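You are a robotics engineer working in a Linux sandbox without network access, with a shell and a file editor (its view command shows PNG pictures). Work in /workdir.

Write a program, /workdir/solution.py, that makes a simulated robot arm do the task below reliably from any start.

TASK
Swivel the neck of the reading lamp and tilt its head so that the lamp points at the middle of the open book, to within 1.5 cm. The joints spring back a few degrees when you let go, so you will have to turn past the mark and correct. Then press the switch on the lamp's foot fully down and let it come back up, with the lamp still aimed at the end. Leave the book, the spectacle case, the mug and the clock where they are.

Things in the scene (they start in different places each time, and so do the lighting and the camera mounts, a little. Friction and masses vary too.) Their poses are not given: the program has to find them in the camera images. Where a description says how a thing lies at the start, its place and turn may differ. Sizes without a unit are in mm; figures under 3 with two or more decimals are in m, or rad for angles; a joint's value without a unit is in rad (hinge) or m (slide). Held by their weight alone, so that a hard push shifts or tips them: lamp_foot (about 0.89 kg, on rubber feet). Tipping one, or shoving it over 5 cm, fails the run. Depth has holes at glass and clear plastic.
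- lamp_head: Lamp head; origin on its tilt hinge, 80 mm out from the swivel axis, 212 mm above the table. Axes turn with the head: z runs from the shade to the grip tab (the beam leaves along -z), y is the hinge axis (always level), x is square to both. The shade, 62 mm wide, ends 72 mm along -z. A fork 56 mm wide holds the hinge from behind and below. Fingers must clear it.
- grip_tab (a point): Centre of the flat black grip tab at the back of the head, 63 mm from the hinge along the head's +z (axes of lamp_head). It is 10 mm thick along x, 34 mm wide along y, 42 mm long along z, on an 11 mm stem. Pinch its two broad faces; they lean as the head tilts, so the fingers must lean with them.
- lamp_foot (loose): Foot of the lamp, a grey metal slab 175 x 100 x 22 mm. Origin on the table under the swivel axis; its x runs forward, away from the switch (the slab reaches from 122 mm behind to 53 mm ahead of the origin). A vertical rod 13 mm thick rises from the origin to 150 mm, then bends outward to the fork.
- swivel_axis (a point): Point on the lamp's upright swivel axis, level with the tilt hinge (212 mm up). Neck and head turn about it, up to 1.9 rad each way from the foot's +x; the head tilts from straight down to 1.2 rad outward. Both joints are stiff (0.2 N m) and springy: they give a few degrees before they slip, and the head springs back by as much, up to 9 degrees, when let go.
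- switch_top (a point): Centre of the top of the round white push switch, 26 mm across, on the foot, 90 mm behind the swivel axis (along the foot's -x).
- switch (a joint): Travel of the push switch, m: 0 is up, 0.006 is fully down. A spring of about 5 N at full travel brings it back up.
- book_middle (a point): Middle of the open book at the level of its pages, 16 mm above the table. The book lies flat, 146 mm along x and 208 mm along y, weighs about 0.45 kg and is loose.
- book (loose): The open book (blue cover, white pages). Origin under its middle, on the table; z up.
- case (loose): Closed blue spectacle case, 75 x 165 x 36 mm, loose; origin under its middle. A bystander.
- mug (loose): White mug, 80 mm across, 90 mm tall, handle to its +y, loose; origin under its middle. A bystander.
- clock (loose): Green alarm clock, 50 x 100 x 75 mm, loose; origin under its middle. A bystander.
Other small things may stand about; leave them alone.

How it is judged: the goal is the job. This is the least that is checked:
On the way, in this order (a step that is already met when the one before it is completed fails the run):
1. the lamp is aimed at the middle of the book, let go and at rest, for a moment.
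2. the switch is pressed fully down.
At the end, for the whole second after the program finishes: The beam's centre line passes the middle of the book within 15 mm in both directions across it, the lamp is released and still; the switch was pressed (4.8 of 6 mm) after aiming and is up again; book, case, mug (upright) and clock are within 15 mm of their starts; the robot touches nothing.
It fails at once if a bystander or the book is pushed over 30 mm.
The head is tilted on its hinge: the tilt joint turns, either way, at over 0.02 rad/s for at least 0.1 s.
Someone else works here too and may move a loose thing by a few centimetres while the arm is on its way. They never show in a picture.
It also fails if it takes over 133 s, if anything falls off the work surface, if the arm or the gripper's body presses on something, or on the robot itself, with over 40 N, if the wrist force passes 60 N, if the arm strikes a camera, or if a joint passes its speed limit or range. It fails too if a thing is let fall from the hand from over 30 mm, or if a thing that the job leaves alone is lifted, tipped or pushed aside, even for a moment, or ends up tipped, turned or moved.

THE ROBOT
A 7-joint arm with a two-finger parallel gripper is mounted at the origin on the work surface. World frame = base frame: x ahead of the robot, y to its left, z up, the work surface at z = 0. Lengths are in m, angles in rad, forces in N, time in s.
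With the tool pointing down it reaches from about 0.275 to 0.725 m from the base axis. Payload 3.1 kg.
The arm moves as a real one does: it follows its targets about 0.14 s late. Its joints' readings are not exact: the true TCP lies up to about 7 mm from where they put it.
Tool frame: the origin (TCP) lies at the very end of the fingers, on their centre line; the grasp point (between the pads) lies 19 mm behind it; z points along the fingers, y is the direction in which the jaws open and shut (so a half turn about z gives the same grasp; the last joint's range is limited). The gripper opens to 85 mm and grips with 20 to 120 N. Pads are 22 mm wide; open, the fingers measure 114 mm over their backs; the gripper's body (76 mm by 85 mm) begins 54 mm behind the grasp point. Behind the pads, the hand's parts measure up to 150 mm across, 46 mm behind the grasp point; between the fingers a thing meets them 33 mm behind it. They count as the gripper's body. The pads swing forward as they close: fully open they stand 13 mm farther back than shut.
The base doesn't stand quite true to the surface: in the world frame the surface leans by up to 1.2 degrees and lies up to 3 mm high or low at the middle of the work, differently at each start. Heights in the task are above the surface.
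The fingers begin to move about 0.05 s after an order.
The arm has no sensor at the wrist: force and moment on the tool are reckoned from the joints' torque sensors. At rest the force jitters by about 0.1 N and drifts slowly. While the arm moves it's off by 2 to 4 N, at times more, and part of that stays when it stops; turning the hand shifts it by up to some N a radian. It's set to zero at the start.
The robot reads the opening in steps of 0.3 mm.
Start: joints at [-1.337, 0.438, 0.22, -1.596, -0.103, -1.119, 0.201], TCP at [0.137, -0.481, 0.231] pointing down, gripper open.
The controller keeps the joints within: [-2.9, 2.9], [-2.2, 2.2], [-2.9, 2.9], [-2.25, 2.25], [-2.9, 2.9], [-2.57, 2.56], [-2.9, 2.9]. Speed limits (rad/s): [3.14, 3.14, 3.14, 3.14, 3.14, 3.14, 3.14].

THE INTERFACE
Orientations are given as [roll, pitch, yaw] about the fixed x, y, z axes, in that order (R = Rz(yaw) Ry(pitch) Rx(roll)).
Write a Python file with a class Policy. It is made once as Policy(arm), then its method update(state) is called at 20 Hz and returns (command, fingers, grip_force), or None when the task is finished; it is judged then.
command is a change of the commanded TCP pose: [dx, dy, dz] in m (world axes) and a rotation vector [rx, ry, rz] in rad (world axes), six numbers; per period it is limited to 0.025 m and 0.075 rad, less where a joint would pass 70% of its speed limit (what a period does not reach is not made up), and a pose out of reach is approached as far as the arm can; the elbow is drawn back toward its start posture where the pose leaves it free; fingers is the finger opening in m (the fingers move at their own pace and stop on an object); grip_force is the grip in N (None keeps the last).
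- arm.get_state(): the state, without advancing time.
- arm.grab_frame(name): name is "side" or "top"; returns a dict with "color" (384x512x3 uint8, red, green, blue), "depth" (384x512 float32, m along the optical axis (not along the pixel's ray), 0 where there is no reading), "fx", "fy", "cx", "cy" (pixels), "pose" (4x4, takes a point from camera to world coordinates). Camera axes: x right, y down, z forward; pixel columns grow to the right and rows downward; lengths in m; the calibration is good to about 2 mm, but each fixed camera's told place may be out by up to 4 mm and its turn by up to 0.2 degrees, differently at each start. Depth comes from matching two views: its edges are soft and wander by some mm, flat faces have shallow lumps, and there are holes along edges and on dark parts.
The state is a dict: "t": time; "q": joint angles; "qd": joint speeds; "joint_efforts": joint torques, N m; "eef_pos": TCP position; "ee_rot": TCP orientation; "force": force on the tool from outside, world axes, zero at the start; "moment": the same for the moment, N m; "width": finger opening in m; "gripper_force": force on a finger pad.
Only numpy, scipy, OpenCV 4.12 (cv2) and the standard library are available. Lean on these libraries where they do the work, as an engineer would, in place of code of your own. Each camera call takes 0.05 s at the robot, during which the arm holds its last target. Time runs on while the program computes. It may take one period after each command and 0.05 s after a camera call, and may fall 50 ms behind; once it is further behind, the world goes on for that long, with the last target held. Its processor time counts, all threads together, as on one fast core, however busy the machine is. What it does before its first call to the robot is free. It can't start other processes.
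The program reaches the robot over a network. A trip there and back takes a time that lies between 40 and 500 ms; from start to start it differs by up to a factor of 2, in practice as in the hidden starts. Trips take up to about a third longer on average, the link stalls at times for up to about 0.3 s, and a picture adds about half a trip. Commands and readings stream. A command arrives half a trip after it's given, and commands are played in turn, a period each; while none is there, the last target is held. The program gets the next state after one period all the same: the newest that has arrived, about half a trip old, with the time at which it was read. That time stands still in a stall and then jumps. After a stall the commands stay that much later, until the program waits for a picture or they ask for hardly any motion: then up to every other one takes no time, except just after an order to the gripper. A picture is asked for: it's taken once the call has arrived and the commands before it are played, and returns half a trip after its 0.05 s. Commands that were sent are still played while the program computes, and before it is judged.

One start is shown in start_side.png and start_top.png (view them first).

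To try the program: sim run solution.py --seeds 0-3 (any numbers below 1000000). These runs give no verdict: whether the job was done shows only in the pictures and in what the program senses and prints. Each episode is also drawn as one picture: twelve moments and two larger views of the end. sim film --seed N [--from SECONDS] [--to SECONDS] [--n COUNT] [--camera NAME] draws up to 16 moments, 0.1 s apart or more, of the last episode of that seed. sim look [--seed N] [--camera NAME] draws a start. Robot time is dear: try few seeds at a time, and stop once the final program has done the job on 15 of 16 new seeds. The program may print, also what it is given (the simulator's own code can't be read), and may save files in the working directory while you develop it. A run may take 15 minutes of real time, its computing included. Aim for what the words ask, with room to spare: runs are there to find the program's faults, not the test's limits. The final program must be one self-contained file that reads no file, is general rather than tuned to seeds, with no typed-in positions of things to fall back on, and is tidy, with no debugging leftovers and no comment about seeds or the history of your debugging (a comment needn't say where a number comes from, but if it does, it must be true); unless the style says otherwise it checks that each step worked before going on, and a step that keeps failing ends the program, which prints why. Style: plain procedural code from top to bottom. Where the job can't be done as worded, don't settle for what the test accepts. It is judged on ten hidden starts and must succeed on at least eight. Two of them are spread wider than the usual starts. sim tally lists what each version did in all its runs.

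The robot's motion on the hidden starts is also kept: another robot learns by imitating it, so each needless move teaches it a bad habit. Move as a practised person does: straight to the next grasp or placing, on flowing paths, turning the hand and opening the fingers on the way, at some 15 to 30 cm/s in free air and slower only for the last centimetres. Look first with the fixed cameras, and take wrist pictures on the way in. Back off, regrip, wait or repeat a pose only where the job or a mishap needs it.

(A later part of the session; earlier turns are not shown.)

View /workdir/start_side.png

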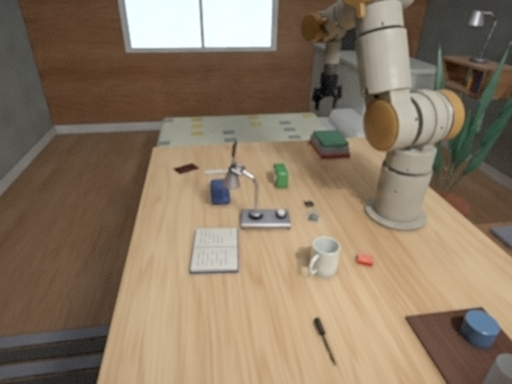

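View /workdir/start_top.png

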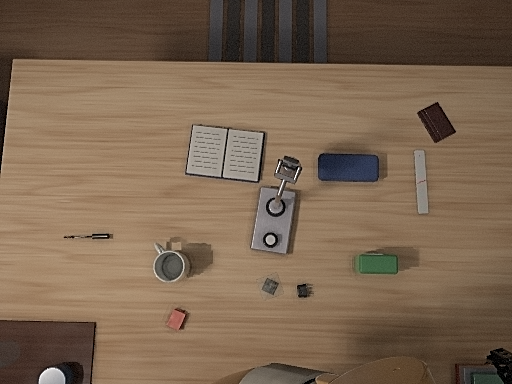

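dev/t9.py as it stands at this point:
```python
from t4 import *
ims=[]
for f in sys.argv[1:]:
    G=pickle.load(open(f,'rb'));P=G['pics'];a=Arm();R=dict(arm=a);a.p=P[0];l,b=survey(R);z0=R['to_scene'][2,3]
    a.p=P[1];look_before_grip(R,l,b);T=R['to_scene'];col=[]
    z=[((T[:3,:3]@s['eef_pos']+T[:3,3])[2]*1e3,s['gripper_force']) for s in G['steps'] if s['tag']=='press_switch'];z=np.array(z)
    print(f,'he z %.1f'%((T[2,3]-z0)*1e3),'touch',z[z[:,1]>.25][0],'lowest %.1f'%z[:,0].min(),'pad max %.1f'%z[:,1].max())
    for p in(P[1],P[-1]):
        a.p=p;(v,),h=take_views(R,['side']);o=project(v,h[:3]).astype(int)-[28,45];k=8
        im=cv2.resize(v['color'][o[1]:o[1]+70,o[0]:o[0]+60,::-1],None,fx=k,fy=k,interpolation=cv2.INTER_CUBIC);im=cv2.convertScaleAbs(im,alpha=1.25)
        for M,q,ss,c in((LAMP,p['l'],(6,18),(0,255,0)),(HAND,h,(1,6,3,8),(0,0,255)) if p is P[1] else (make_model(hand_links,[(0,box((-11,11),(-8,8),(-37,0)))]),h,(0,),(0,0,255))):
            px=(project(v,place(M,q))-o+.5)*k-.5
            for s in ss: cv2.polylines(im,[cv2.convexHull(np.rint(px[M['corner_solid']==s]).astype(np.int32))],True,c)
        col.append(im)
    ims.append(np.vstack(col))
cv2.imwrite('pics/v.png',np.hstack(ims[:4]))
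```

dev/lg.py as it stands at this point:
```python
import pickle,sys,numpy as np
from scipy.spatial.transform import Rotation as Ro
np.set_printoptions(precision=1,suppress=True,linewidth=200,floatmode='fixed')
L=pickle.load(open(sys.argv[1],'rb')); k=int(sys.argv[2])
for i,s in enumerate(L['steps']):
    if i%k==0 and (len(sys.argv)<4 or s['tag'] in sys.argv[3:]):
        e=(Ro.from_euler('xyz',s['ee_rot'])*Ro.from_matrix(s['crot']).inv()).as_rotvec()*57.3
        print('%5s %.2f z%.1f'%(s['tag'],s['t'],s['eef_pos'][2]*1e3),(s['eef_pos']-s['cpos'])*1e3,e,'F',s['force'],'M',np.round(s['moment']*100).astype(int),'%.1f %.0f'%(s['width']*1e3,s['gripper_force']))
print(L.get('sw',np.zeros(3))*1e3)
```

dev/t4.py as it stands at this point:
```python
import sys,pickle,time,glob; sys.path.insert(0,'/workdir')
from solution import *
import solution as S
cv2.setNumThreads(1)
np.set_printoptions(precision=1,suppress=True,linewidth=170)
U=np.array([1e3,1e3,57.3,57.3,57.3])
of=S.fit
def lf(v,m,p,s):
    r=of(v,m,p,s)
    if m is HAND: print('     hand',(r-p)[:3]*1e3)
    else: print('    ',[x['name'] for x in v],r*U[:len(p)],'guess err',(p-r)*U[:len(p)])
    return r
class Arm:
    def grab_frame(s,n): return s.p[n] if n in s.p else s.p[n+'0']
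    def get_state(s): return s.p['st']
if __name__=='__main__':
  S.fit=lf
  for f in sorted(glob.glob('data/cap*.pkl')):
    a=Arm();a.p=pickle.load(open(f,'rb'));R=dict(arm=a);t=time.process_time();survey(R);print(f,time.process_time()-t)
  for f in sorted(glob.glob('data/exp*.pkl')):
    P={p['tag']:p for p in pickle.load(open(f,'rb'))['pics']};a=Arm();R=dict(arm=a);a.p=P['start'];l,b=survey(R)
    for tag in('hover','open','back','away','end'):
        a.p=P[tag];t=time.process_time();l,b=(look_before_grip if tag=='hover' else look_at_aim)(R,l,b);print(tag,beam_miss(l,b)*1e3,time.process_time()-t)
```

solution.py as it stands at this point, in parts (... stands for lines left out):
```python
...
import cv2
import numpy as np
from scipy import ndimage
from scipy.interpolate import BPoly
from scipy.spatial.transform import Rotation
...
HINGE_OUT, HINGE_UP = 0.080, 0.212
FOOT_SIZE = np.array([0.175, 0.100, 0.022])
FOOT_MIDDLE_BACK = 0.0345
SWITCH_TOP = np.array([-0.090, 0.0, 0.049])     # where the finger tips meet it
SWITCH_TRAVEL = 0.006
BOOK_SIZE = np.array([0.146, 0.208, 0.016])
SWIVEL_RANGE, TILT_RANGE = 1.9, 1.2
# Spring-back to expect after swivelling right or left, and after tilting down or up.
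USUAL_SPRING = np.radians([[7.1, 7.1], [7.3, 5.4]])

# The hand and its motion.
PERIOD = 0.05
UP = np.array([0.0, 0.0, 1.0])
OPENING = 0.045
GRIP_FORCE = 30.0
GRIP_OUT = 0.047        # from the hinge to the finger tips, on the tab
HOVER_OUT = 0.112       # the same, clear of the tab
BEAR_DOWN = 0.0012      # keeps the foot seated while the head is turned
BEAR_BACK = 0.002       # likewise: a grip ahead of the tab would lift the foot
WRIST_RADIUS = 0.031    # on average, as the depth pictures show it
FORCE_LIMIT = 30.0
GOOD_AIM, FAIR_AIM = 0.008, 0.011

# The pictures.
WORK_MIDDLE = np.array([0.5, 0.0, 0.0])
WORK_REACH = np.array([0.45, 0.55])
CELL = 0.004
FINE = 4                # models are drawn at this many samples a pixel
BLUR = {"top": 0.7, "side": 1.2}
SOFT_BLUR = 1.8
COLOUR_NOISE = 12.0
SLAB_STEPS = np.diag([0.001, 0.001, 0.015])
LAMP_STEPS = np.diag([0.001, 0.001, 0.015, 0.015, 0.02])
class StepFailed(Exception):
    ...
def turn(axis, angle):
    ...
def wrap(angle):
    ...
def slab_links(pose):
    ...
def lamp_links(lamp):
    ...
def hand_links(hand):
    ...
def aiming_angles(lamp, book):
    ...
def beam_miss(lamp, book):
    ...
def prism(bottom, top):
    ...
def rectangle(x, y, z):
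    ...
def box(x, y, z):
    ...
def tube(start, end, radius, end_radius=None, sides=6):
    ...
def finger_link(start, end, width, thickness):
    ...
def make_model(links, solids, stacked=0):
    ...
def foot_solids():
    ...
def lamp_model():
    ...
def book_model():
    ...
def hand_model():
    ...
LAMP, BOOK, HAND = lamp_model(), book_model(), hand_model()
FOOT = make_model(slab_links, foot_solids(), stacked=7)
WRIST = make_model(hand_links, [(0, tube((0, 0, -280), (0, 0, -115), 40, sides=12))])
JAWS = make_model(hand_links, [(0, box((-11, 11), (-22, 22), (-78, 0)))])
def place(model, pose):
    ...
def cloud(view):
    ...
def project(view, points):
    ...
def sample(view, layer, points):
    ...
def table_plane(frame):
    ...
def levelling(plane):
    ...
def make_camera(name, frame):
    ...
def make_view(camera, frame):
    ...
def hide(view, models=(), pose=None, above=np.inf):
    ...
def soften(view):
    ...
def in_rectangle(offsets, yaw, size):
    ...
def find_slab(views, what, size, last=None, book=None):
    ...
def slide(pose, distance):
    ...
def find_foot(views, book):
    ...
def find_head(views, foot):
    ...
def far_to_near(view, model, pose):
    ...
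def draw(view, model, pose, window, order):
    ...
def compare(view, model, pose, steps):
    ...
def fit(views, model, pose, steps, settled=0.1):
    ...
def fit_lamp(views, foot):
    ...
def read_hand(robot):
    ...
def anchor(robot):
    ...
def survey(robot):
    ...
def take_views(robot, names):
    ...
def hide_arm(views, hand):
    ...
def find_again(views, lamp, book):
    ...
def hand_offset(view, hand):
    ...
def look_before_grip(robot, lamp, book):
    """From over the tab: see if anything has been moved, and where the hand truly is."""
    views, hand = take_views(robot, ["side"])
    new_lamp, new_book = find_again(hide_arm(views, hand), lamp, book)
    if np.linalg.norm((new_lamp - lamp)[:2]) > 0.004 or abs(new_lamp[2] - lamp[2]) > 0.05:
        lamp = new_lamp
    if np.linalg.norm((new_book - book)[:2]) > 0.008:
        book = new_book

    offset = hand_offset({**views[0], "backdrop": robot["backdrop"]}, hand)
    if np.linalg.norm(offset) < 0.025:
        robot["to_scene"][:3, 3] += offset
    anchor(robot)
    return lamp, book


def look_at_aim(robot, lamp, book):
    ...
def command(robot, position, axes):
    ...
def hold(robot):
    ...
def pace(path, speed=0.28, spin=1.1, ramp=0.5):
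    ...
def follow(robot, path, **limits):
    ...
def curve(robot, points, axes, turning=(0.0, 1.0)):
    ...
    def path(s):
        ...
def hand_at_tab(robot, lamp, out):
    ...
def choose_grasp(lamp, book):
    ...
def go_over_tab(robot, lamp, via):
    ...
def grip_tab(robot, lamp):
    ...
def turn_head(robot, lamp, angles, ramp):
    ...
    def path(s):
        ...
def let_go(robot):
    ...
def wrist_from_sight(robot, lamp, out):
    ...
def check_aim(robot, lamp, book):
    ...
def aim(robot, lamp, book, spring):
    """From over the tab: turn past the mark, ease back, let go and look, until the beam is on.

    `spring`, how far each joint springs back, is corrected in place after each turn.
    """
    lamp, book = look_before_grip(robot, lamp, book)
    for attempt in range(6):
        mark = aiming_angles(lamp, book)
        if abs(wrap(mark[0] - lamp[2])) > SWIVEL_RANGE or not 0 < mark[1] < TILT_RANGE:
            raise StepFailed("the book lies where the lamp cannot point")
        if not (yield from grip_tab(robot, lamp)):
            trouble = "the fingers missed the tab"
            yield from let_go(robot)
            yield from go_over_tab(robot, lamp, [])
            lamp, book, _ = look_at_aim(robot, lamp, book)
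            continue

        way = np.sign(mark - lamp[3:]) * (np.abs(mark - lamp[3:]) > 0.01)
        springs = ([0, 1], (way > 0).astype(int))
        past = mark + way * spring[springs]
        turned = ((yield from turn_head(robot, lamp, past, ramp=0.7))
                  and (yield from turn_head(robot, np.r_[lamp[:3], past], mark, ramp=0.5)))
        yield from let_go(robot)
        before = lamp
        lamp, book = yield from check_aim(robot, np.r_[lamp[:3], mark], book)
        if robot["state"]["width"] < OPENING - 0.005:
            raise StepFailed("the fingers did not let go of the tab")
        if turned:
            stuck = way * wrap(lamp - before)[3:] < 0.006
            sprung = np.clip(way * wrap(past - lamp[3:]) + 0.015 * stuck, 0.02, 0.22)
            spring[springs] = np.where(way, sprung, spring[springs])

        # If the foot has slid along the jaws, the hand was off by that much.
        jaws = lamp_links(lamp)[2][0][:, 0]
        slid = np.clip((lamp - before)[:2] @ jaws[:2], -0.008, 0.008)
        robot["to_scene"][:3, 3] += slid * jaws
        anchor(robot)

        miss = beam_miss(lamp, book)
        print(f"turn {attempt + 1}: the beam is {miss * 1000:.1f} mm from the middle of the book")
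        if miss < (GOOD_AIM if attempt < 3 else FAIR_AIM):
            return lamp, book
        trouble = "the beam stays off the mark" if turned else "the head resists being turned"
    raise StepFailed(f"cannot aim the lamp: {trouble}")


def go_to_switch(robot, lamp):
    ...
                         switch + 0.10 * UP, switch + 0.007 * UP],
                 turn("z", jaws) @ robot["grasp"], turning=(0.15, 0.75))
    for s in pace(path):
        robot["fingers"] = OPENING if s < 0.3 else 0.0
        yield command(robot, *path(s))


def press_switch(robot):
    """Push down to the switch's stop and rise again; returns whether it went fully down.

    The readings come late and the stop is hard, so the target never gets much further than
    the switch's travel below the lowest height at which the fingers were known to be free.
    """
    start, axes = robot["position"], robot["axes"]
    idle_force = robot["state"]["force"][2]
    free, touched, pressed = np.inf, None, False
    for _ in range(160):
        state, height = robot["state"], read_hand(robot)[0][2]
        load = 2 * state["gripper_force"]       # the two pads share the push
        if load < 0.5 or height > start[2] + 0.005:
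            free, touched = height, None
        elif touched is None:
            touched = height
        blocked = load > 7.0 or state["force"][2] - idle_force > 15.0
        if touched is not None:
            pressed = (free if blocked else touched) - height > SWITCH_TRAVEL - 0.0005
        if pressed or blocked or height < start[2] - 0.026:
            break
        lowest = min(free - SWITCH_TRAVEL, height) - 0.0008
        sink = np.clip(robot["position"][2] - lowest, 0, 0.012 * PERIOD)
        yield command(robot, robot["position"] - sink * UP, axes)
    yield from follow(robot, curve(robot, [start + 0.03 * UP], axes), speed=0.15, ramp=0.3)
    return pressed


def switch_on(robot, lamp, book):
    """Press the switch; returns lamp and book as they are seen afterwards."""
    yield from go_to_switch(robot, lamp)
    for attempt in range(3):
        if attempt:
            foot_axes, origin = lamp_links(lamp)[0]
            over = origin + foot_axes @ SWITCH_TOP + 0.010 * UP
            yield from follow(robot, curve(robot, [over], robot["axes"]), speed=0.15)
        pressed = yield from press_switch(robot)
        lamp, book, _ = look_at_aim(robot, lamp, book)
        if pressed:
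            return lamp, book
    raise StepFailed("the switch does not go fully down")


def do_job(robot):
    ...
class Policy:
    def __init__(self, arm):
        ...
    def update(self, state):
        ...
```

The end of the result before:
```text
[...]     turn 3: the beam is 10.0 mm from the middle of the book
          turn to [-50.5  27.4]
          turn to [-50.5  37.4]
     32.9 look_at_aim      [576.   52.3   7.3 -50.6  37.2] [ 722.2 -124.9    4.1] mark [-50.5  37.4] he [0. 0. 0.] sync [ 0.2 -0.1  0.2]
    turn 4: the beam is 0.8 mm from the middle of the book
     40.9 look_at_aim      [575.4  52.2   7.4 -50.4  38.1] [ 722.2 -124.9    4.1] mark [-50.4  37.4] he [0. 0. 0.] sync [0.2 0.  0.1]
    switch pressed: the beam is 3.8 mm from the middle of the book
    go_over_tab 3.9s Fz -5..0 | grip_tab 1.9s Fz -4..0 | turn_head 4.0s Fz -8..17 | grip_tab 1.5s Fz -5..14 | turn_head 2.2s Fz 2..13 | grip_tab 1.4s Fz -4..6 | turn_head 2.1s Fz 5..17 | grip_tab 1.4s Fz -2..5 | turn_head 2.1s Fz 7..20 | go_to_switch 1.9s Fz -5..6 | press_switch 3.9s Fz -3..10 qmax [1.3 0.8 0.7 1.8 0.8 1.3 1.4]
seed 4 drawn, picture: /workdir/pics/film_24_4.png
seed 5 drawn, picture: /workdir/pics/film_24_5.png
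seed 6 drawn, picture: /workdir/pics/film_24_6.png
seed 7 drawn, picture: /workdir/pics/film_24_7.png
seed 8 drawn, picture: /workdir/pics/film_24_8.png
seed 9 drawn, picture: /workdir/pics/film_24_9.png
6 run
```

```bash
cd /workdir; python3 dev/t9.py data/run_653* data/run_628* data/run_637_-* data/run_722* data/run_739* data/run_637_2*; python3 dev/lg.py data/run_653*.pkl 1 press_switch | tail -52
```

View /workdir/pics/v.png

```text
data/run_653_-144.pkl he z 9.3 touch [50.8  0.7] lowest 44.5 pad max 13.4
data/run_628_-151.pkl he z 7.9 touch [52.1  0.8] lowest 46.3 pad max 4.7
data/run_637_-59.pkl he z 3.1 touch [45.8  0.7] lowest 39.8 pad max 5.5
data/run_722_-125.pkl he z 4.6 touch [45.7  0.7] lowest 39.6 pad max 6.0
data/run_739_49.pkl he z 3.1 touch [47.5  0.8] lowest 41.7 pad max 6.2
data/run_637_254.pkl he z 7.6 touch [48.   0.7] lowest 42.0 pad max 8.4
press_switch 18.75 z51.5 [0.4 0.2 5.2] [-0.0 -0.1  0.0] F [ 4.9  3.6 -1.1] M [  1  -7 -27] 0.0 0
press_switch 18.80 z50.9 [0.8 0.2 5.2] [ 0.0 -0.1  0.0] F [ 4.5  3.7 -0.9] M [  1  -8 -28] 0.0 0
press_switch 18.85 z50.5 [0.9 0.3 5.4] [ 0.0 -0.1  0.0] F [ 4.1  3.9 -0.8] M [  2  -7 -30] 0.0 0
press_switch 18.90 z50.2 [0.9 0.2 5.6] [ 0.0 -0.1  0.0] F [ 4.3  3.9 -0.7] M [  1  -6 -30] 0.0 0
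press_switch 18.96 z49.7 [0.8 0.2 5.8] [ 0.0 -0.1  0.0] F [ 4.4  3.9 -0.6] M [  1  -6 -30] 0.0 0
press_switch 19.01 z49.4 [0.6 0.2 6.1] [ 0.0 -0.1  0.0] F [ 4.2  3.7 -0.6] M [  1  -4 -28] 0.0 0
press_switch 19.06 z49.1 [0.5 0.1 6.4] [ 0.0 -0.1  0.0] F [ 4.3  3.6 -1.1] M [  1  -8 -28] 0.0 0
press_switch 19.11 z48.8 [0.4 0.1 6.7] [ 0.0 -0.0  0.0] F [ 4.1  3.4 -0.8] M [  1  -5 -26] 0.0 0
press_switch 19.16 z48.6 [0.3 0.0 6.8] [ 0.0 -0.0  0.0] F [ 4.1  3.2 -1.0] M [  2  -7 -26] 0.0 0
press_switch 19.21 z48.4 [0.2 0.0 6.8] [-0.0 -0.0  0.0] F [ 4.1  3.5 -0.7] M [  1  -6 -27] 0.0 0
press_switch 19.26 z48.2 [ 0.0 -0.0  6.8] [-0.0  0.0  0.0] F [ 4.0  3.7 -0.9] M [  2  -8 -29] 0.0 0
press_switch 19.31 z48.0 [-0.1 -0.0  6.8] [-0.0  0.0  0.0] F [ 4.1  3.7 -0.8] M [  1  -6 -28] 0.0 0
press_switch 19.36 z47.8 [-0.2 -0.1  6.8] [-0.0  0.0 -0.0] F [ 4.2  3.6 -0.8] M [  1  -4 -28] 0.0 0
press_switch 19.41 z47.6 [-0.2 -0.1  6.8] [-0.0  0.1 -0.0] F [ 4.1  3.7 -0.2] M [  1  -2 -27] 0.0 0
press_switch 19.46 z47.4 [-0.1 -0.0  6.8] [-0.0  0.0 -0.0] F [ 3.9  3.7 -0.5] M [  0  -3 -29] 0.0 0
press_switch 19.51 z47.2 [0.1 0.0 6.8] [ 0.0 -0.0 -0.0] F [ 4.2  3.9 -0.2] M [  1  -2 -32] 0.0 0
press_switch 19.56 z47.0 [0.4 0.1 6.8] [ 0.0 -0.1 -0.0] F [ 4.4  3.7 -0.5] M [  1  -4 -30] 0.0 0
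press_switch 19.61 z46.4 [0.4 0.1 6.8] [ 0.0 -0.1  0.0] F [ 4.6  4.4 -0.4] M [  1  -3 -35] 0.0 0
press_switch 19.66 z45.7 [0.3 0.1 6.7] [ 0.0 -0.0  0.0] F [ 3.7  4.3 -0.3] M [  1  -2 -36] 0.0 0
press_switch 19.70 z45.1 [0.2 0.0 6.7] [ 0.0 -0.0 -0.0] F [ 3.6  4.7 -0.4] M [  1  -4 -36] 0.0 0
press_switch 19.75 z44.4 [0.1 0.0 6.6] [ 0.0 -0.0  0.0] F [ 3.6  4.4 -0.4] M [  0  -1 -35] 0.0 0
press_switch 19.80 z43.8 [0.1 0.0 6.5] [ 0.0 -0.0 -0.0] F [ 4.0  4.4 -0.6] M [  1  -5 -35] 0.0 0
press_switch 19.85 z43.1 [0.1 0.0 6.5] [-0.0 -0.0 -0.0] F [ 3.8  4.4 -0.6] M [  2  -6 -34] 0.0 0
press_switch 19.88 z42.8 [0.1 0.0 6.8] [-0.0 -0.0 -0.0] F [ 3.2  4.3 -0.9] M [  2  -6 -35] 0.0 0
press_switch 19.92 z42.4 [0.0 0.0 6.8] [-0.0  0.0 -0.0] F [ 3.3  4.3 -0.4] M [  0  -2 -35] 0.0 0
press_switch 19.97 z42.0 [0.0 0.0 6.4] [-0.0  0.0  0.0] F [2.7 4.4 1.1] M [  5   2 -34] 0.0 1
press_switch 20.02 z41.8 [0.0 0.0 6.2] [-0.0  0.0  0.0] F [2.9 4.5 0.6] M [  5   1 -34] 0.0 1
press_switch 20.11 z41.5 [0.0 0.0 5.9] [-0.0  0.0 -0.0] F [2.2 4.4 1.2] M [  7   7 -35] 0.0 1
press_switch 20.16 z41.3 [0.0 0.0 5.7] [-0.0  0.0 -0.0] F [2.1 4.5 1.4] M [  6   9 -34] 0.0 1
press_switch 20.21 z41.1 [0.0 0.0 5.5] [-0.0  0.0  0.0] F [2.5 4.6 1.2] M [  7  10 -34] 0.0 1
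press_switch 20.25 z40.9 [0.0 0.0 5.3] [-0.0  0.0  0.0] F [2.7 4.3 1.3] M [  7   9 -32] 0.0 1
press_switch 20.30 z40.7 [0.0 0.0 5.1] [-0.0  0.0  0.0] F [2.5 4.1 1.5] M [  8  10 -31] 0.0 1
press_switch 20.35 z40.5 [0.0 0.0 4.9] [-0.0  0.0 -0.0] F [2.2 4.0 1.7] M [  8  14 -30] 0.0 1
press_switch 20.40 z40.1 [0.0 0.0 4.5] [-0.0 -0.0 -0.0] F [2.1 3.3 2.0] M [  9  16 -25] 0.0 1
press_switch 20.43 z39.8 [0.0 0.0 4.2] [-0.0 -0.0 -0.0] F [1.9 3.8 2.0] M [  9  17 -27] 0.0 1
press_switch 20.43 z39.8 [0.0 0.0 4.2] [-0.0 -0.0 -0.0] F [1.9 3.8 2.0] M [  9  17 -27] 0.0 1
press_switch 20.43 z39.8 [0.0 0.0 4.2] [-0.0 -0.0 -0.0] F [1.9 3.8 2.0] M [  9  17 -27] 0.0 1
press_switch 20.48 z39.2 [0.0 0.0 3.7] [-0.0 -0.0 -0.0] F [2.1 3.2 2.4] M [  9  18 -23] 0.0 2
press_switch 20.52 z38.7 [ 0.0 -0.0  3.2] [-0.0  0.0 -0.0] F [1.8 3.1 2.6] M [ 10  18 -22] 0.0 2
press_switch 20.52 z38.7 [ 0.0 -0.0  3.2] [-0.0  0.0 -0.0] F [1.8 3.1 2.6] M [ 10  18 -22] 0.0 2
press_switch 20.77 z36.1 [ 0.0 -0.0  0.1] [-0.0  0.0  0.0] F [ 0.4  5.1 11.4] M [ 35  48 -30] 0.0 6
press_switch 20.81 z36.1 [-0.0 -0.0 -1.5] [-0.0  0.0 -0.0] F [ 0.4  5.6 12.3] M [ 39  53 -30] 0.0 7
press_switch 20.81 z36.1 [-0.0 -0.1 -5.1] [-0.0  0.0 -0.0] F [ 0.4  5.6 12.3] M [ 39  53 -30] 0.0 7
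press_switch 20.86 z36.0 [ -0.1  -0.1 -10.6] [-0.0  0.0  0.0] F [-0.2  5.9 15.2] M [ 46  66 -30] 0.0 8
press_switch 20.91 z36.0 [ -0.1  -0.1 -17.3] [-0.0  0.0  0.0] F [-0.3  5.9 16.4] M [ 47  70 -31] 0.0 9
press_switch 20.96 z35.9 [ -0.2  -0.1 -24.5] [-0.0  0.0  0.0] F [-0.5  6.3 18.4] M [ 52  76 -31] 0.0 10
press_switch 21.03 z35.9 [ -0.2  -0.2 -31.2] [-0.0  0.0  0.0] F [-1.1  6.3 20.3] M [ 56  81 -31] 0.0 11
press_switch 21.08 z35.9 [ -0.3  -0.2 -36.7] [-0.0  0.0  0.0] F [-1.1  6.6 21.6] M [ 62  85 -31] 0.0 11
press_switch 21.13 z35.8 [ -0.3  -0.2 -40.3] [-0.0  0.0  0.0] F [-1.3  6.6 22.6] M [ 63  87 -30] 0.0 12
press_switch 21.22 z35.8 [ -0.3  -0.2 -41.9] [-0.0  0.0  0.0] F [-1.4  6.7 24.6] M [ 69  90 -29] 0.0 13
press_switch 21.27 z35.7 [ -0.3  -0.2 -42.4] [-0.0  0.0  0.0] F [-1.5  6.6 25.9] M [ 73  91 -29] 0.0 13
[0.0 0.0 0.0]
```

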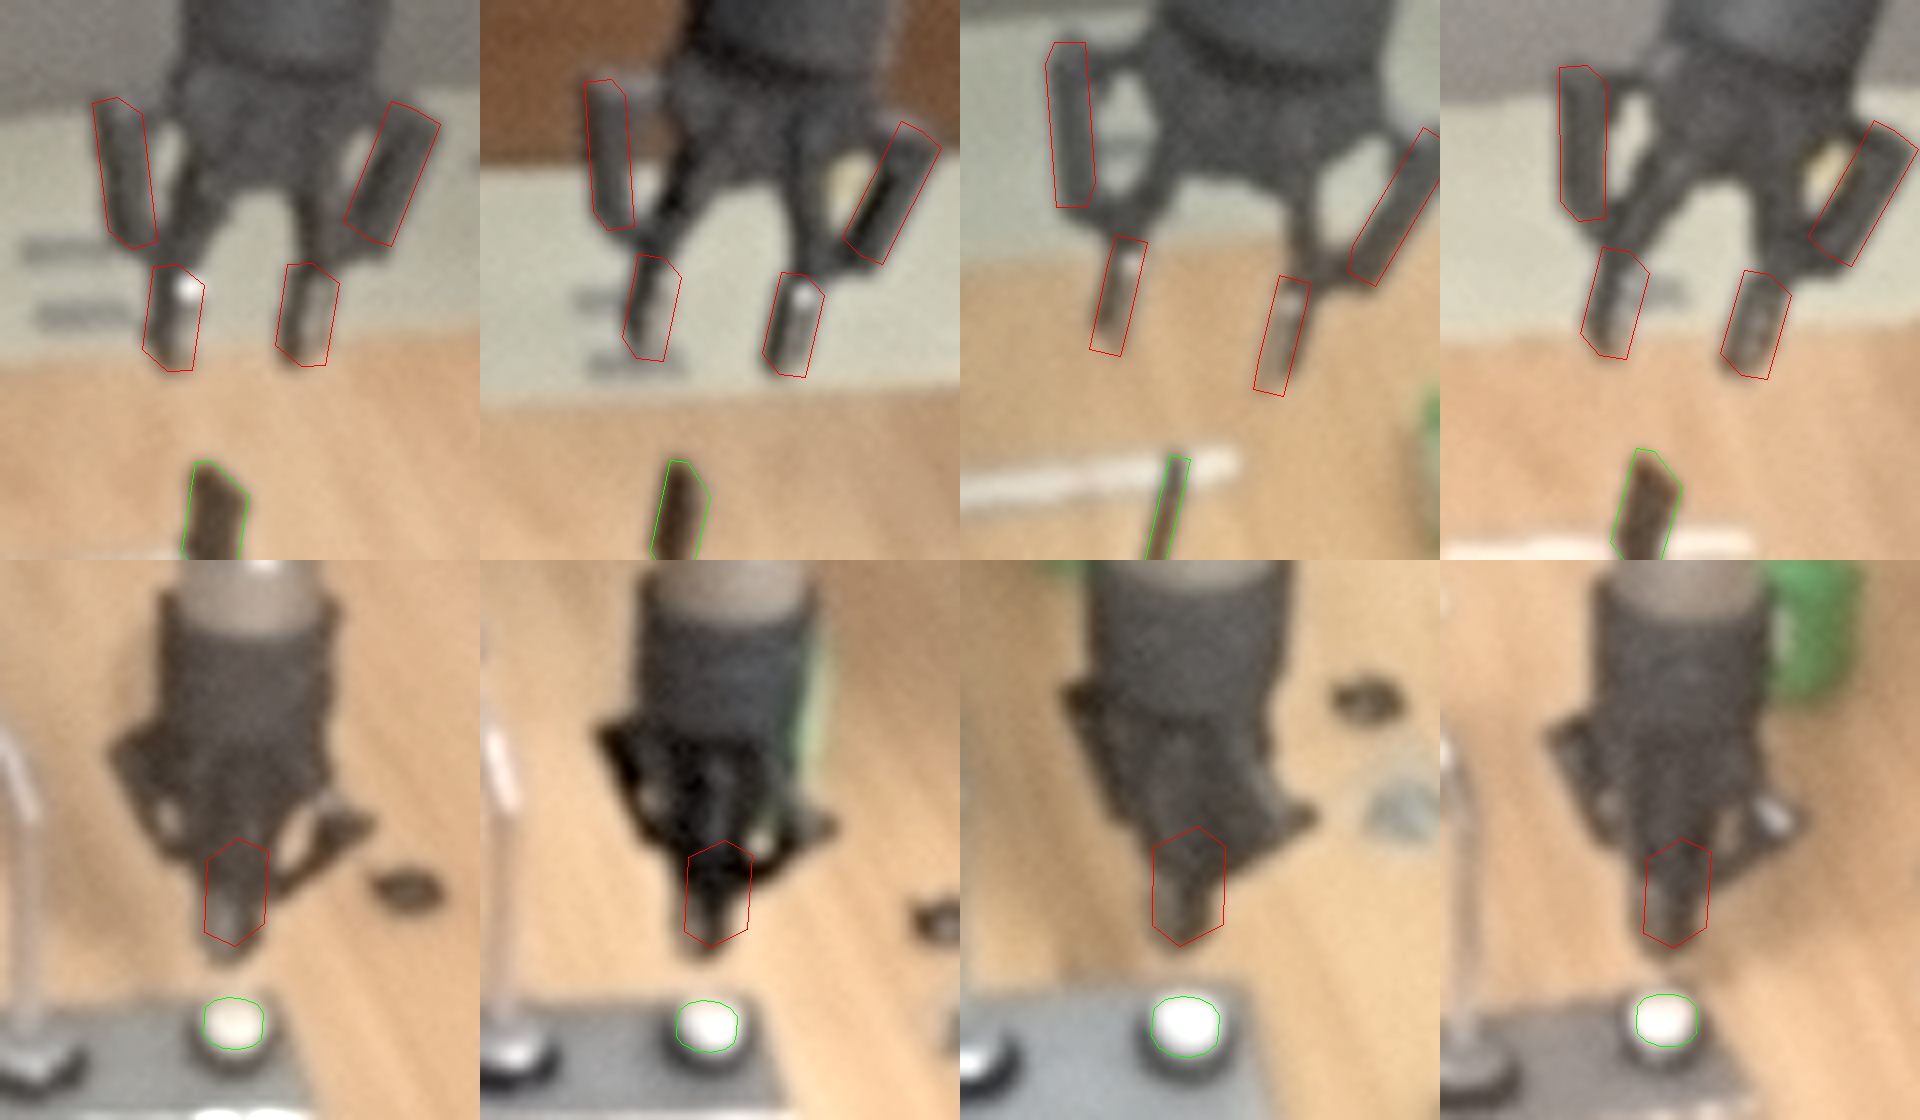

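```bash
cd /workdir; python3 - <<'E'
s=open('solution.py').read()
def rep(a,b):
    global s
    assert s.count(a)==1,a
    s=s.replace(a,b)
def between(a,b,new):
    global s
    i=s.index(a);j=s.index(b,i);s=s[:i]+new+s[j:]
between('# Spring-back to expect','\n# The hand and','''USUAL_SPRING = np.radians([6.1, 6.3])           # swivel, tilt
''')
rep('WRIST_RADIUS = 0.031 ','''GRIP_LEAD = np.radians([0.0, 2.0])      # how far that bearing puts the head ahead of the hand
GRIP_LAG = np.array([0.025, 0.06])      # the share of a turn that is lost between the pads
WRIST_RADIUS = 0.031 ''')
rep('0.008, 0.011','0.007, 0.012')
rep('(new_book - book)[:2]) > 0.008','(new_book - book)[:2]) > 0.015')
between('        springs = (','        turned = ','''        past = mark + way * spring + GRIP_LAG * (mark - lamp[3:]) - GRIP_LEAD
''')
between('            stuck = way','\n        # If the foot','''            short = way * wrap(mark - lamp[3:])
            stuck = way * wrap(lamp - before)[3:] < 0.006
            trust = np.where(stuck, 1.4, 0.8 if attempt else 0.4)
            spring[:] = np.clip(spring + trust * short, 0.02, 0.2)
''')
between('def press_switch','def switch_on','''def switch_depth(readings):
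    """How far the switch went down at the least, from (height, load on the pads) readings."""
    heights = [height for height, load in readings if load > TOUCH_LOAD]
    return max(heights) - min(heights) if heights else 0.0


def press_switch(robot, dwell):
    """Push down to the switch's stop and rise again; returns whether it went fully down.

    The readings come late and the stop is hard, so the target never gets much further than
    the switch's travel below the lowest height at which the fingers were known to be free,
    and it stays there for `dwell` seconds at most.
    """
    start, axes = robot["position"], robot["axes"]
    idle_force = robot["state"]["force"][2]
    readings, free = [], np.inf

    def read():
        height = read_hand(robot)[0][2]
        near = height < start[2] + 0.005
        readings.append((height, 2 * robot["state"]["gripper_force"] if near else 0.0))
        return readings[-1]

    for _ in range(160):
        height, load = read()
        if load < TOUCH_LOAD:
            free = height
        lowest = min(free - SWITCH_TRAVEL, height) - 0.0007
        if load >= TOUCH_LOAD and robot["position"][2] < lowest + 0.0001:
            dwell -= PERIOD
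        blocked = load > STOP_LOAD or robot["state"]["force"][2] - idle_force > 15.0
        if dwell <= 0 or blocked or height < start[2] - 0.026:
            break
        sink = np.clip(robot["position"][2] - lowest, 0, 0.012 * PERIOD)
        yield command(robot, robot["position"] - sink * UP, axes)

    for order in follow(robot, curve(robot, [start + 0.04 * UP], axes), speed=0.15):
        yield order
        read()
    for _ in range(30):
        if read()[0] > start[2]:
            break
        yield hold(robot)
    depth, on_stop = switch_depth(readings), max(load for _, load in readings) > STOP_LOAD
    return depth > SWITCH_TRAVEL - 0.0005 or (on_stop and depth > SWITCH_TRAVEL / 3)


''')
rep('press_switch(robot)\n','press_switch(robot, dwell=1.5 if attempt else 0.5)\n')
rep('FORCE_LIMIT = 30.0\n','FORCE_LIMIT = 35.0\nTOUCH_LOAD, STOP_LOAD = 0.5, 7.0        # N on both pads: on the switch, and on its stop\n')
open('solution.py','w').write(s)
E
sim run dev/logged.py --seeds 8-13 | grep -v drawn
```

```text
seed 8: ran (25.7 s, 2.16 s of it while the program computed)
  peaks (forces smoothed over 0.04 s; joint_speed as a share of its limit): {'wrist_N': 23.42, 'joint_speed': 0.35}
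  printed:
      2.5 survey           [513.7  21.8   8.1  16.9   9.9] [ 652.6 -143.5    6.9] mark [-50.   34.7] run 0
      7.8 look_before_grip [513.7  21.8   8.1  16.9   9.9] [ 652.6 -143.5    6.9] mark [-50.   34.7] he [-0.6 -8.2  9.3] sync [ 0.4 -2.9  1.9]
          turn to [-57.8  40.5]
          turn to [-50.   34.7]
     16.1 look_at_aim      [517.1  26.9  -4.3 -50.3  35.4] [ 652.3 -143.4    6.9] mark [-51.6  35. ] he [0. 0. 0.] sync [ 0.1 -0.1  0. ]
    turn 1: the beam is 5.1 mm from the middle of the book
     24.1 look_at_aim      [516.1  24.9  -5.  -49.4  34.7] [ 652.4 -143.4    6.9] mark [-51.   34.9] he [0. 0. 0.] sync [ 0. -0.  0.]
    switch pressed: the beam is 6.1 mm from the middle of the book
    go_over_tab 3.8s Fz -2..3 | grip_tab 1.9s Fz -2..2 | turn_head 4.1s Fz -5..20 | go_to_switch 1.9s Fz -2..17 | press_switch 3.7s Fz -4..23 qmax [1.3 0.8 0.7 1.9 0.6 1.3 1.5]
seed 9: ran (30.77 s, 2.04 s of it while the program computed)
  peaks (forces smoothed over 0.04 s; joint_speed as a share of its limit): {'wrist_N': 21.71, 'joint_speed': 0.38}
  printed:
      2.0 survey           [568.2  50.    7.7  13.3  16.4] [ 721.9 -125.     4.1] mark [-48.7  38. ] run 0
      7.3 look_before_grip [568.2  50.    7.7  13.3  16.4] [ 721.9 -125.     4.1] mark [-48.7  38. ] he [ 3.6 -0.8  4.8] sync [ 0.6 -3.9  5.5]
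          turn to [-56.4  43.6]
          turn to [-48.7  38. ]
     15.2 look_at_aim      [576.8  52.4   7.1 -48.6  35.9] [ 722.1 -124.9    4.1] mark [-50.7  37.3] he [0. 0. 0.] sync [ 0.1 -0.1  0. ]
    turn 1: the beam is 10.9 mm from the middle of the book
          turn to [-56.9  42.5]
          turn to [-50.7  37.3]
     20.8 look_at_aim      [576.8  52.5   7.2 -50.9  36.9] [ 722.2 -124.9    4.1] mark [-50.7  37.3] he [0. 0. 0.] sync [-0. -0. -0.]
    turn 2: the beam is 2.6 mm from the middle of the book
     29.2 look_at_aim      [576.1  52.2   7.2 -50.7  37.6] [ 722.2 -124.9    4.1] mark [-50.5  37.4] he [0. 0. 0.] sync [0.2 0.  0.1]
    switch pressed: the beam is 1.5 mm from the middle of the book
    go_over_tab 3.9s Fz -4..0 | grip_tab 1.9s Fz -3..-1 | turn_head 4.0s Fz -7..18 | grip_tab 1.4s Fz -5..16 | turn_head 2.0s Fz 2..14 | go_to_switch 1.9s Fz -5..11 | press_switch 4.2s Fz -3..14 qmax [1.3 0.9 0.7 1.8 0.7 1.3 1.4]
seed 10: ran (24.89 s, 1.81 s of it while the program computed)
  peaks (forces smoothed over 0.04 s; joint_speed as a share of its limit): {'wrist_N': 19.1, 'joint_speed': 0.37}
  printed:
      2.0 survey           [521.2  -4.6 -10.3 -10.3   5.9] [ 635.8 -206.2   15.9] mark [-60.4  37.8] run 0
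      6.9 look_before_grip [521.2  -4.6 -10.3 -10.3   5.9] [ 635.8 -206.2   15.9] mark [-60.4  37.8] he [ 0.9 -4.2  3.7] sync [ 0.5 -3.7  5.5]
          turn to [-67.8  44. ]
          turn to [-60.4  37.8]
     15.0 look_at_aim      [523.6  -3.  -13.3 -60.7  37.5] [ 635.7 -206.3   16. ] mark [-61.1  37.8] he [0. 0. 0.] sync [ 0.1 -0.3  0. ]
    turn 1: the beam is 2.6 mm from the middle of the book
     23.3 look_at_aim      [522.9  -4.  -13.3 -60.3  37.2] [ 635.8 -206.3   16. ] mark [-60.8  37.7] he [0. 0. 0.] sync [-0.1  0.2 -0. ]
    switch pressed: the beam is 3.7 mm from the middle of the book
    go_over_tab 3.5s Fz -2..2 | grip_tab 1.9s Fz -1..3 | turn_head 3.8s Fz -5..18 | go_to_switch 1.9s Fz -2..16 | press_switch 4.2s Fz -2..15 qmax [1.3 0.7 0.7 1.9 0.8 1.4 1.1]
seed 11: ran (30.44 s, 2.08 s of it while the program computed)
  peaks (forces smoothed over 0.04 s; joint_speed as a share of its limit): {'wrist_N': 17.6, 'joint_speed': 0.34}
  printed:
      2.2 survey           [538.3  18.7  10.6   0.4   9.8] [ 673.6 -116.7    6.7] mark [-45.   29.6] run 0
      7.0 look_before_grip [538.3  18.7  10.6   0.4   9.8] [ 673.6 -116.7    6.7] mark [-45.   29.6] he [-0.4 -5.7  8.4] sync [-0.1 -3.   1.8]
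          turn to [-52.3  35.1]
          turn to [-45.   29.6]
     14.7 look_at_aim      [543.7  21.    8.1 -44.4  27.9] [ 673.6 -116.6    6.8] mark [-46.7  29.1] he [0. 0. 0.] sync [0.5 0.  0.1]
    turn 1: the beam is 9.0 mm from the middle of the book
          turn to [-53.1  34.2]
          turn to [-46.7  29.1]
     20.7 look_at_aim      [543.6  21.1   8.1 -46.3  28. ] [ 673.6 -116.7    6.8] mark [-46.7  29.2] he [0. 0. 0.] sync [0.1 0.1 0.1]
    turn 2: the beam is 5.3 mm from the middle of the book
     28.8 look_at_aim      [542.6  20.6   8.4 -45.5  28.7] [ 673.6 -116.7    6.8] mark [-46.4  29.3] he [0. 0. 0.] sync [-0.  -0.1 -0.1]
    switch pressed: the beam is 3.7 mm from the middle of the book
    go_over_tab 3.6s Fz -1..2 | grip_tab 2.0s Fz -1..3 | turn_head 3.5s Fz -3..18 | grip_tab 1.5s Fz -1..14 | turn_head 2.0s Fz -2..10 | go_to_switch 1.9s Fz -1..11 | press_switch 4.2s Fz -1..10 qmax [1.3 0.7 0.7 1.9 0.7 1.3 1.2]
seed 12: ran (24.97 s, 1.88 s of it while the program computed)
  peaks (forces smoothed over 0.04 s; joint_speed as a share of its limit): {'wrist_N': 22.48, 'joint_speed': 0.31}
  printed:
      2.4 survey           [570.7 135.8  -9.3 -12.8   7.7] [642.9 -44.8  11.3] mark [-68.2  30.3] run 0
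      7.5 look_before_grip [570.7 135.8  -9.3 -12.8   7.7] [642.9 -44.8  11.3] mark [-68.2  30.3] he [ 1.6 -5.4  8.7] sync [ 0.1 -2.8  1.9]
          turn to [-75.7  35.9]
          turn to [-68.2  30.3]
     15.6 look_at_aim      [571.2 139.9 -10.5 -68.9  29.7] [642.9 -44.5  11.4] mark [-68.8  31. ] he [0. 0. 0.] sync [ 0.2 -0.2  0. ]
    turn 1: the beam is 6.3 mm from the middle of the book
     23.4 look_at_aim      [570.8 140.1 -10.7 -68.5  30. ] [643.  -44.5  11.4] mark [-68.7  31.1] he [0. 0. 0.] sync [0.1 0.2 0. ]
    switch pressed: the beam is 5.2 mm from the middle of the book
    go_over_tab 3.8s Fz -2..1 | grip_tab 1.9s Fz -0..3 | turn_head 3.8s Fz -2..18 | go_to_switch 1.9s Fz -2..21 | press_switch 3.8s Fz -1..16 qmax [1.3 0.8 0.8 1.8 0.6 1.5 0.8]
seed 13: ran (24.06 s, 2.08 s of it while the program computed)
  peaks (forces smoothed over 0.04 s; joint_speed as a share of its limit): {'wrist_N': 16.26, 'joint_speed': 0.44}
  printed:
      2.0 survey           [514.7  43.6  -6.9 -17.2  16.4] [667.3 167.3  20.9] mark [39.  30.7] run 0
      6.5 look_before_grip [514.7  43.6  -6.9 -17.2  16.4] [667.3 167.3  20.9] mark [39.  30.7] he [-0.  -3.   9.9] sync [ 0.5 -4.   5.4]
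          turn to [46.5 35.9]
          turn to [39.  30.7]
     15.3 look_at_aim      [519.2  44.9  -7.   38.9  30.7] [667.6 167.6  20.9] mark [39.6 29.9] he [0. 0. 0.] sync [-0.1  0.  -0.1]
    turn 1: the beam is 4.5 mm from the middle of the book
     22.5 look_at_aim      [519.5  44.8  -6.2  39.   30.7] [667.8 167.7  21. ] mark [39.6 29.9] he [0. 0. 0.] sync [ 0.2 -0.   0.2]
    switch pressed: the beam is 4.4 mm from the middle of the book
    go_over_tab 3.0s Fz -1..3 | grip_tab 1.9s Fz -0..3 | turn_head 3.7s Fz -5..12 | check_aim 0.9s Fz -1..13 | go_to_switch 1.7s Fz -2..3 | press_switch 3.2s Fz -0..15 qmax [1.3 0.7 0.6 2.  0.6 1.1 2.3]
6 run
```

```bash
cd /workdir; cat > dev/t10.py <<'E'
from t4 import *
from multiprocessing import Pool
def w(f):
    rng=np.random.default_rng(1)
    P=pickle.load(open(f,'rb'))['pics'];a=Arm();R=dict(arm=a);a.p=P[0];l,b=survey(R);o=[]
    for p in P[1:3]:
        a.p=p;V,h=take_views(R,[n for n in('side','top') if n in p]);V=hide_arm(V,h);e=[]
        for k in range(4):
            t=rng.uniform(0,7);d=np.r_[.05*np.cos(t),.05*np.sin(t),rng.uniform(-.3,.3)]
            try: l2,b2=find_again(V,p['l']+np.r_[d,d[2],0],p['b']-d);e.append(np.r_[(l2-p['l'])*U,(b2-p['b'])[:2]*1e3])
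            except StepFailed as x: o.append(x)
        o.append(np.abs(e).max(0))
        if p is P[1]: look_before_grip(R,l,b)
    print(f,*o,flush=True)
    g=[cv2.cvtColor(p['top']['color'],cv2.COLOR_RGB2GRAY) for p in(P[0],P[-1])]
    return np.dstack([g[0],g[0],g[1]])[70:330,60:460]
with Pool(4) as p: I=p.map(w,sorted(glob.glob('data/run_*')))
while len(I)%4:I.append(I[0]*0)
cv2.imwrite('pics/v.png',np.vstack([np.hstack(I[i:i+4]) for i in range(0,len(I),4)]))
E
export OMP_NUM_THREADS=1 OPENBLAS_NUM_THREADS=1; python3 dev/t10.py; sim tally
```

View /workdir/pics/v.png

```text
data/run_637_-59.pkl [0.1 0.1 0.1 0.2 0.3 0.7 2.1] [0.  0.  0.  0.  0.1 0.2 0.1]
data/run_637_254.pkl [0.1 0.6 0.2 0.5 0.4 0.4 4.8] [0.1 0.2 0.1 0.1 0.1 0.1 0.1]
data/run_628_-151.pkl [0.1 0.2 0.1 0.8 0.2 3.  7.2] [0.  0.  0.  0.  0.1 0.  0. ]
data/run_636_-206.pkl [0.1 1.9 0.4 1.  0.3 1.1 1.6] [0.1 0.1 0.1 0.  0.1 0.1 0.1]
data/run_649_-126.pkl [0.1 0.2 0.4 1.  0.3 0.6 1.7] [0.  0.1 0.  0.  0.1 0.2 0.1]
data/run_643_-45.pkl [0.1 0.6 0.2 2.6 0.4 2.5 9.2] [0.1 0.1 0.1 0.  0.1 0.  0. ]
data/run_664_192.pkl [0.2 0.1 0.1 1.5 0.5 0.2 2.8] [0.1 0.1 0.1 0.1 0.  0.2 0. ]
data/run_653_-144.pkl [0.  0.9 0.5 1.6 0.9 1.3 2.1] [0.1 0.2 0.1 0.1 0.1 0.  0.1]
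data/run_671_145.pkl [0.1 0.8 0.3 1.3 0.3 0.1 0.5] [0.1 0.1 0.  0.1 0.  0.  0. ]
data/run_674_-117.pkl [0.1 0.2 0.2 1.8 0.3 2.7 1.6] [0.  0.  0.  0.  0.  0.1 0. ]
data/run_667_167.pkl [0.4 2.3 1.4 1.  0.3 1.1 5.2] [0.1 0.1 0.3 0.1 0.  0.2 0.1]
data/run_722_-125.pkl [0.2 0.6 0.9 3.2 0.9 2.2 3.5] [0.  0.1 0.  0.  0.1 0.  0. ]
data/run_739_49.pkl [0.5 2.5 1.  0.5 0.3 0.1 3.9] [0.1 0.1 0.1 0.1 0.1 0.1 0.1]
version 1, dev/cap.py: 1 runs, on seeds 0; peak wrist force 0 N, highest fall 0 mm, largest shift of a thing to be left alone 0 mm
version 2, dev/cap.py: 7 runs, on seeds 1-7; peak wrist force 0 N, highest fall 0 mm, largest shift of a thing to be left alone 0 mm
version 3, dev/exp1.py: 1 runs, on seeds 0; peak wrist force 60 N, highest fall 0 mm, largest shift of a thing to be left alone 0 mm
version 4, dev/exp1.py: 2 runs, on seeds 0,3; peak wrist force 15 N, highest fall 0 mm, largest shift of a thing to be left alone 0 mm
version 5, dev/logged.py: 4 runs, on seeds 0-3; peak wrist force 24 N, highest fall 0 mm, largest shift of a thing to be left alone 63 mm
version 6, dev/logged.py: 15 runs, on seeds 1-13; peak wrist force 35 N, highest fall 0 mm, largest shift of a thing to be left alone 1 mm
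The program as it stands hasn't run.
```

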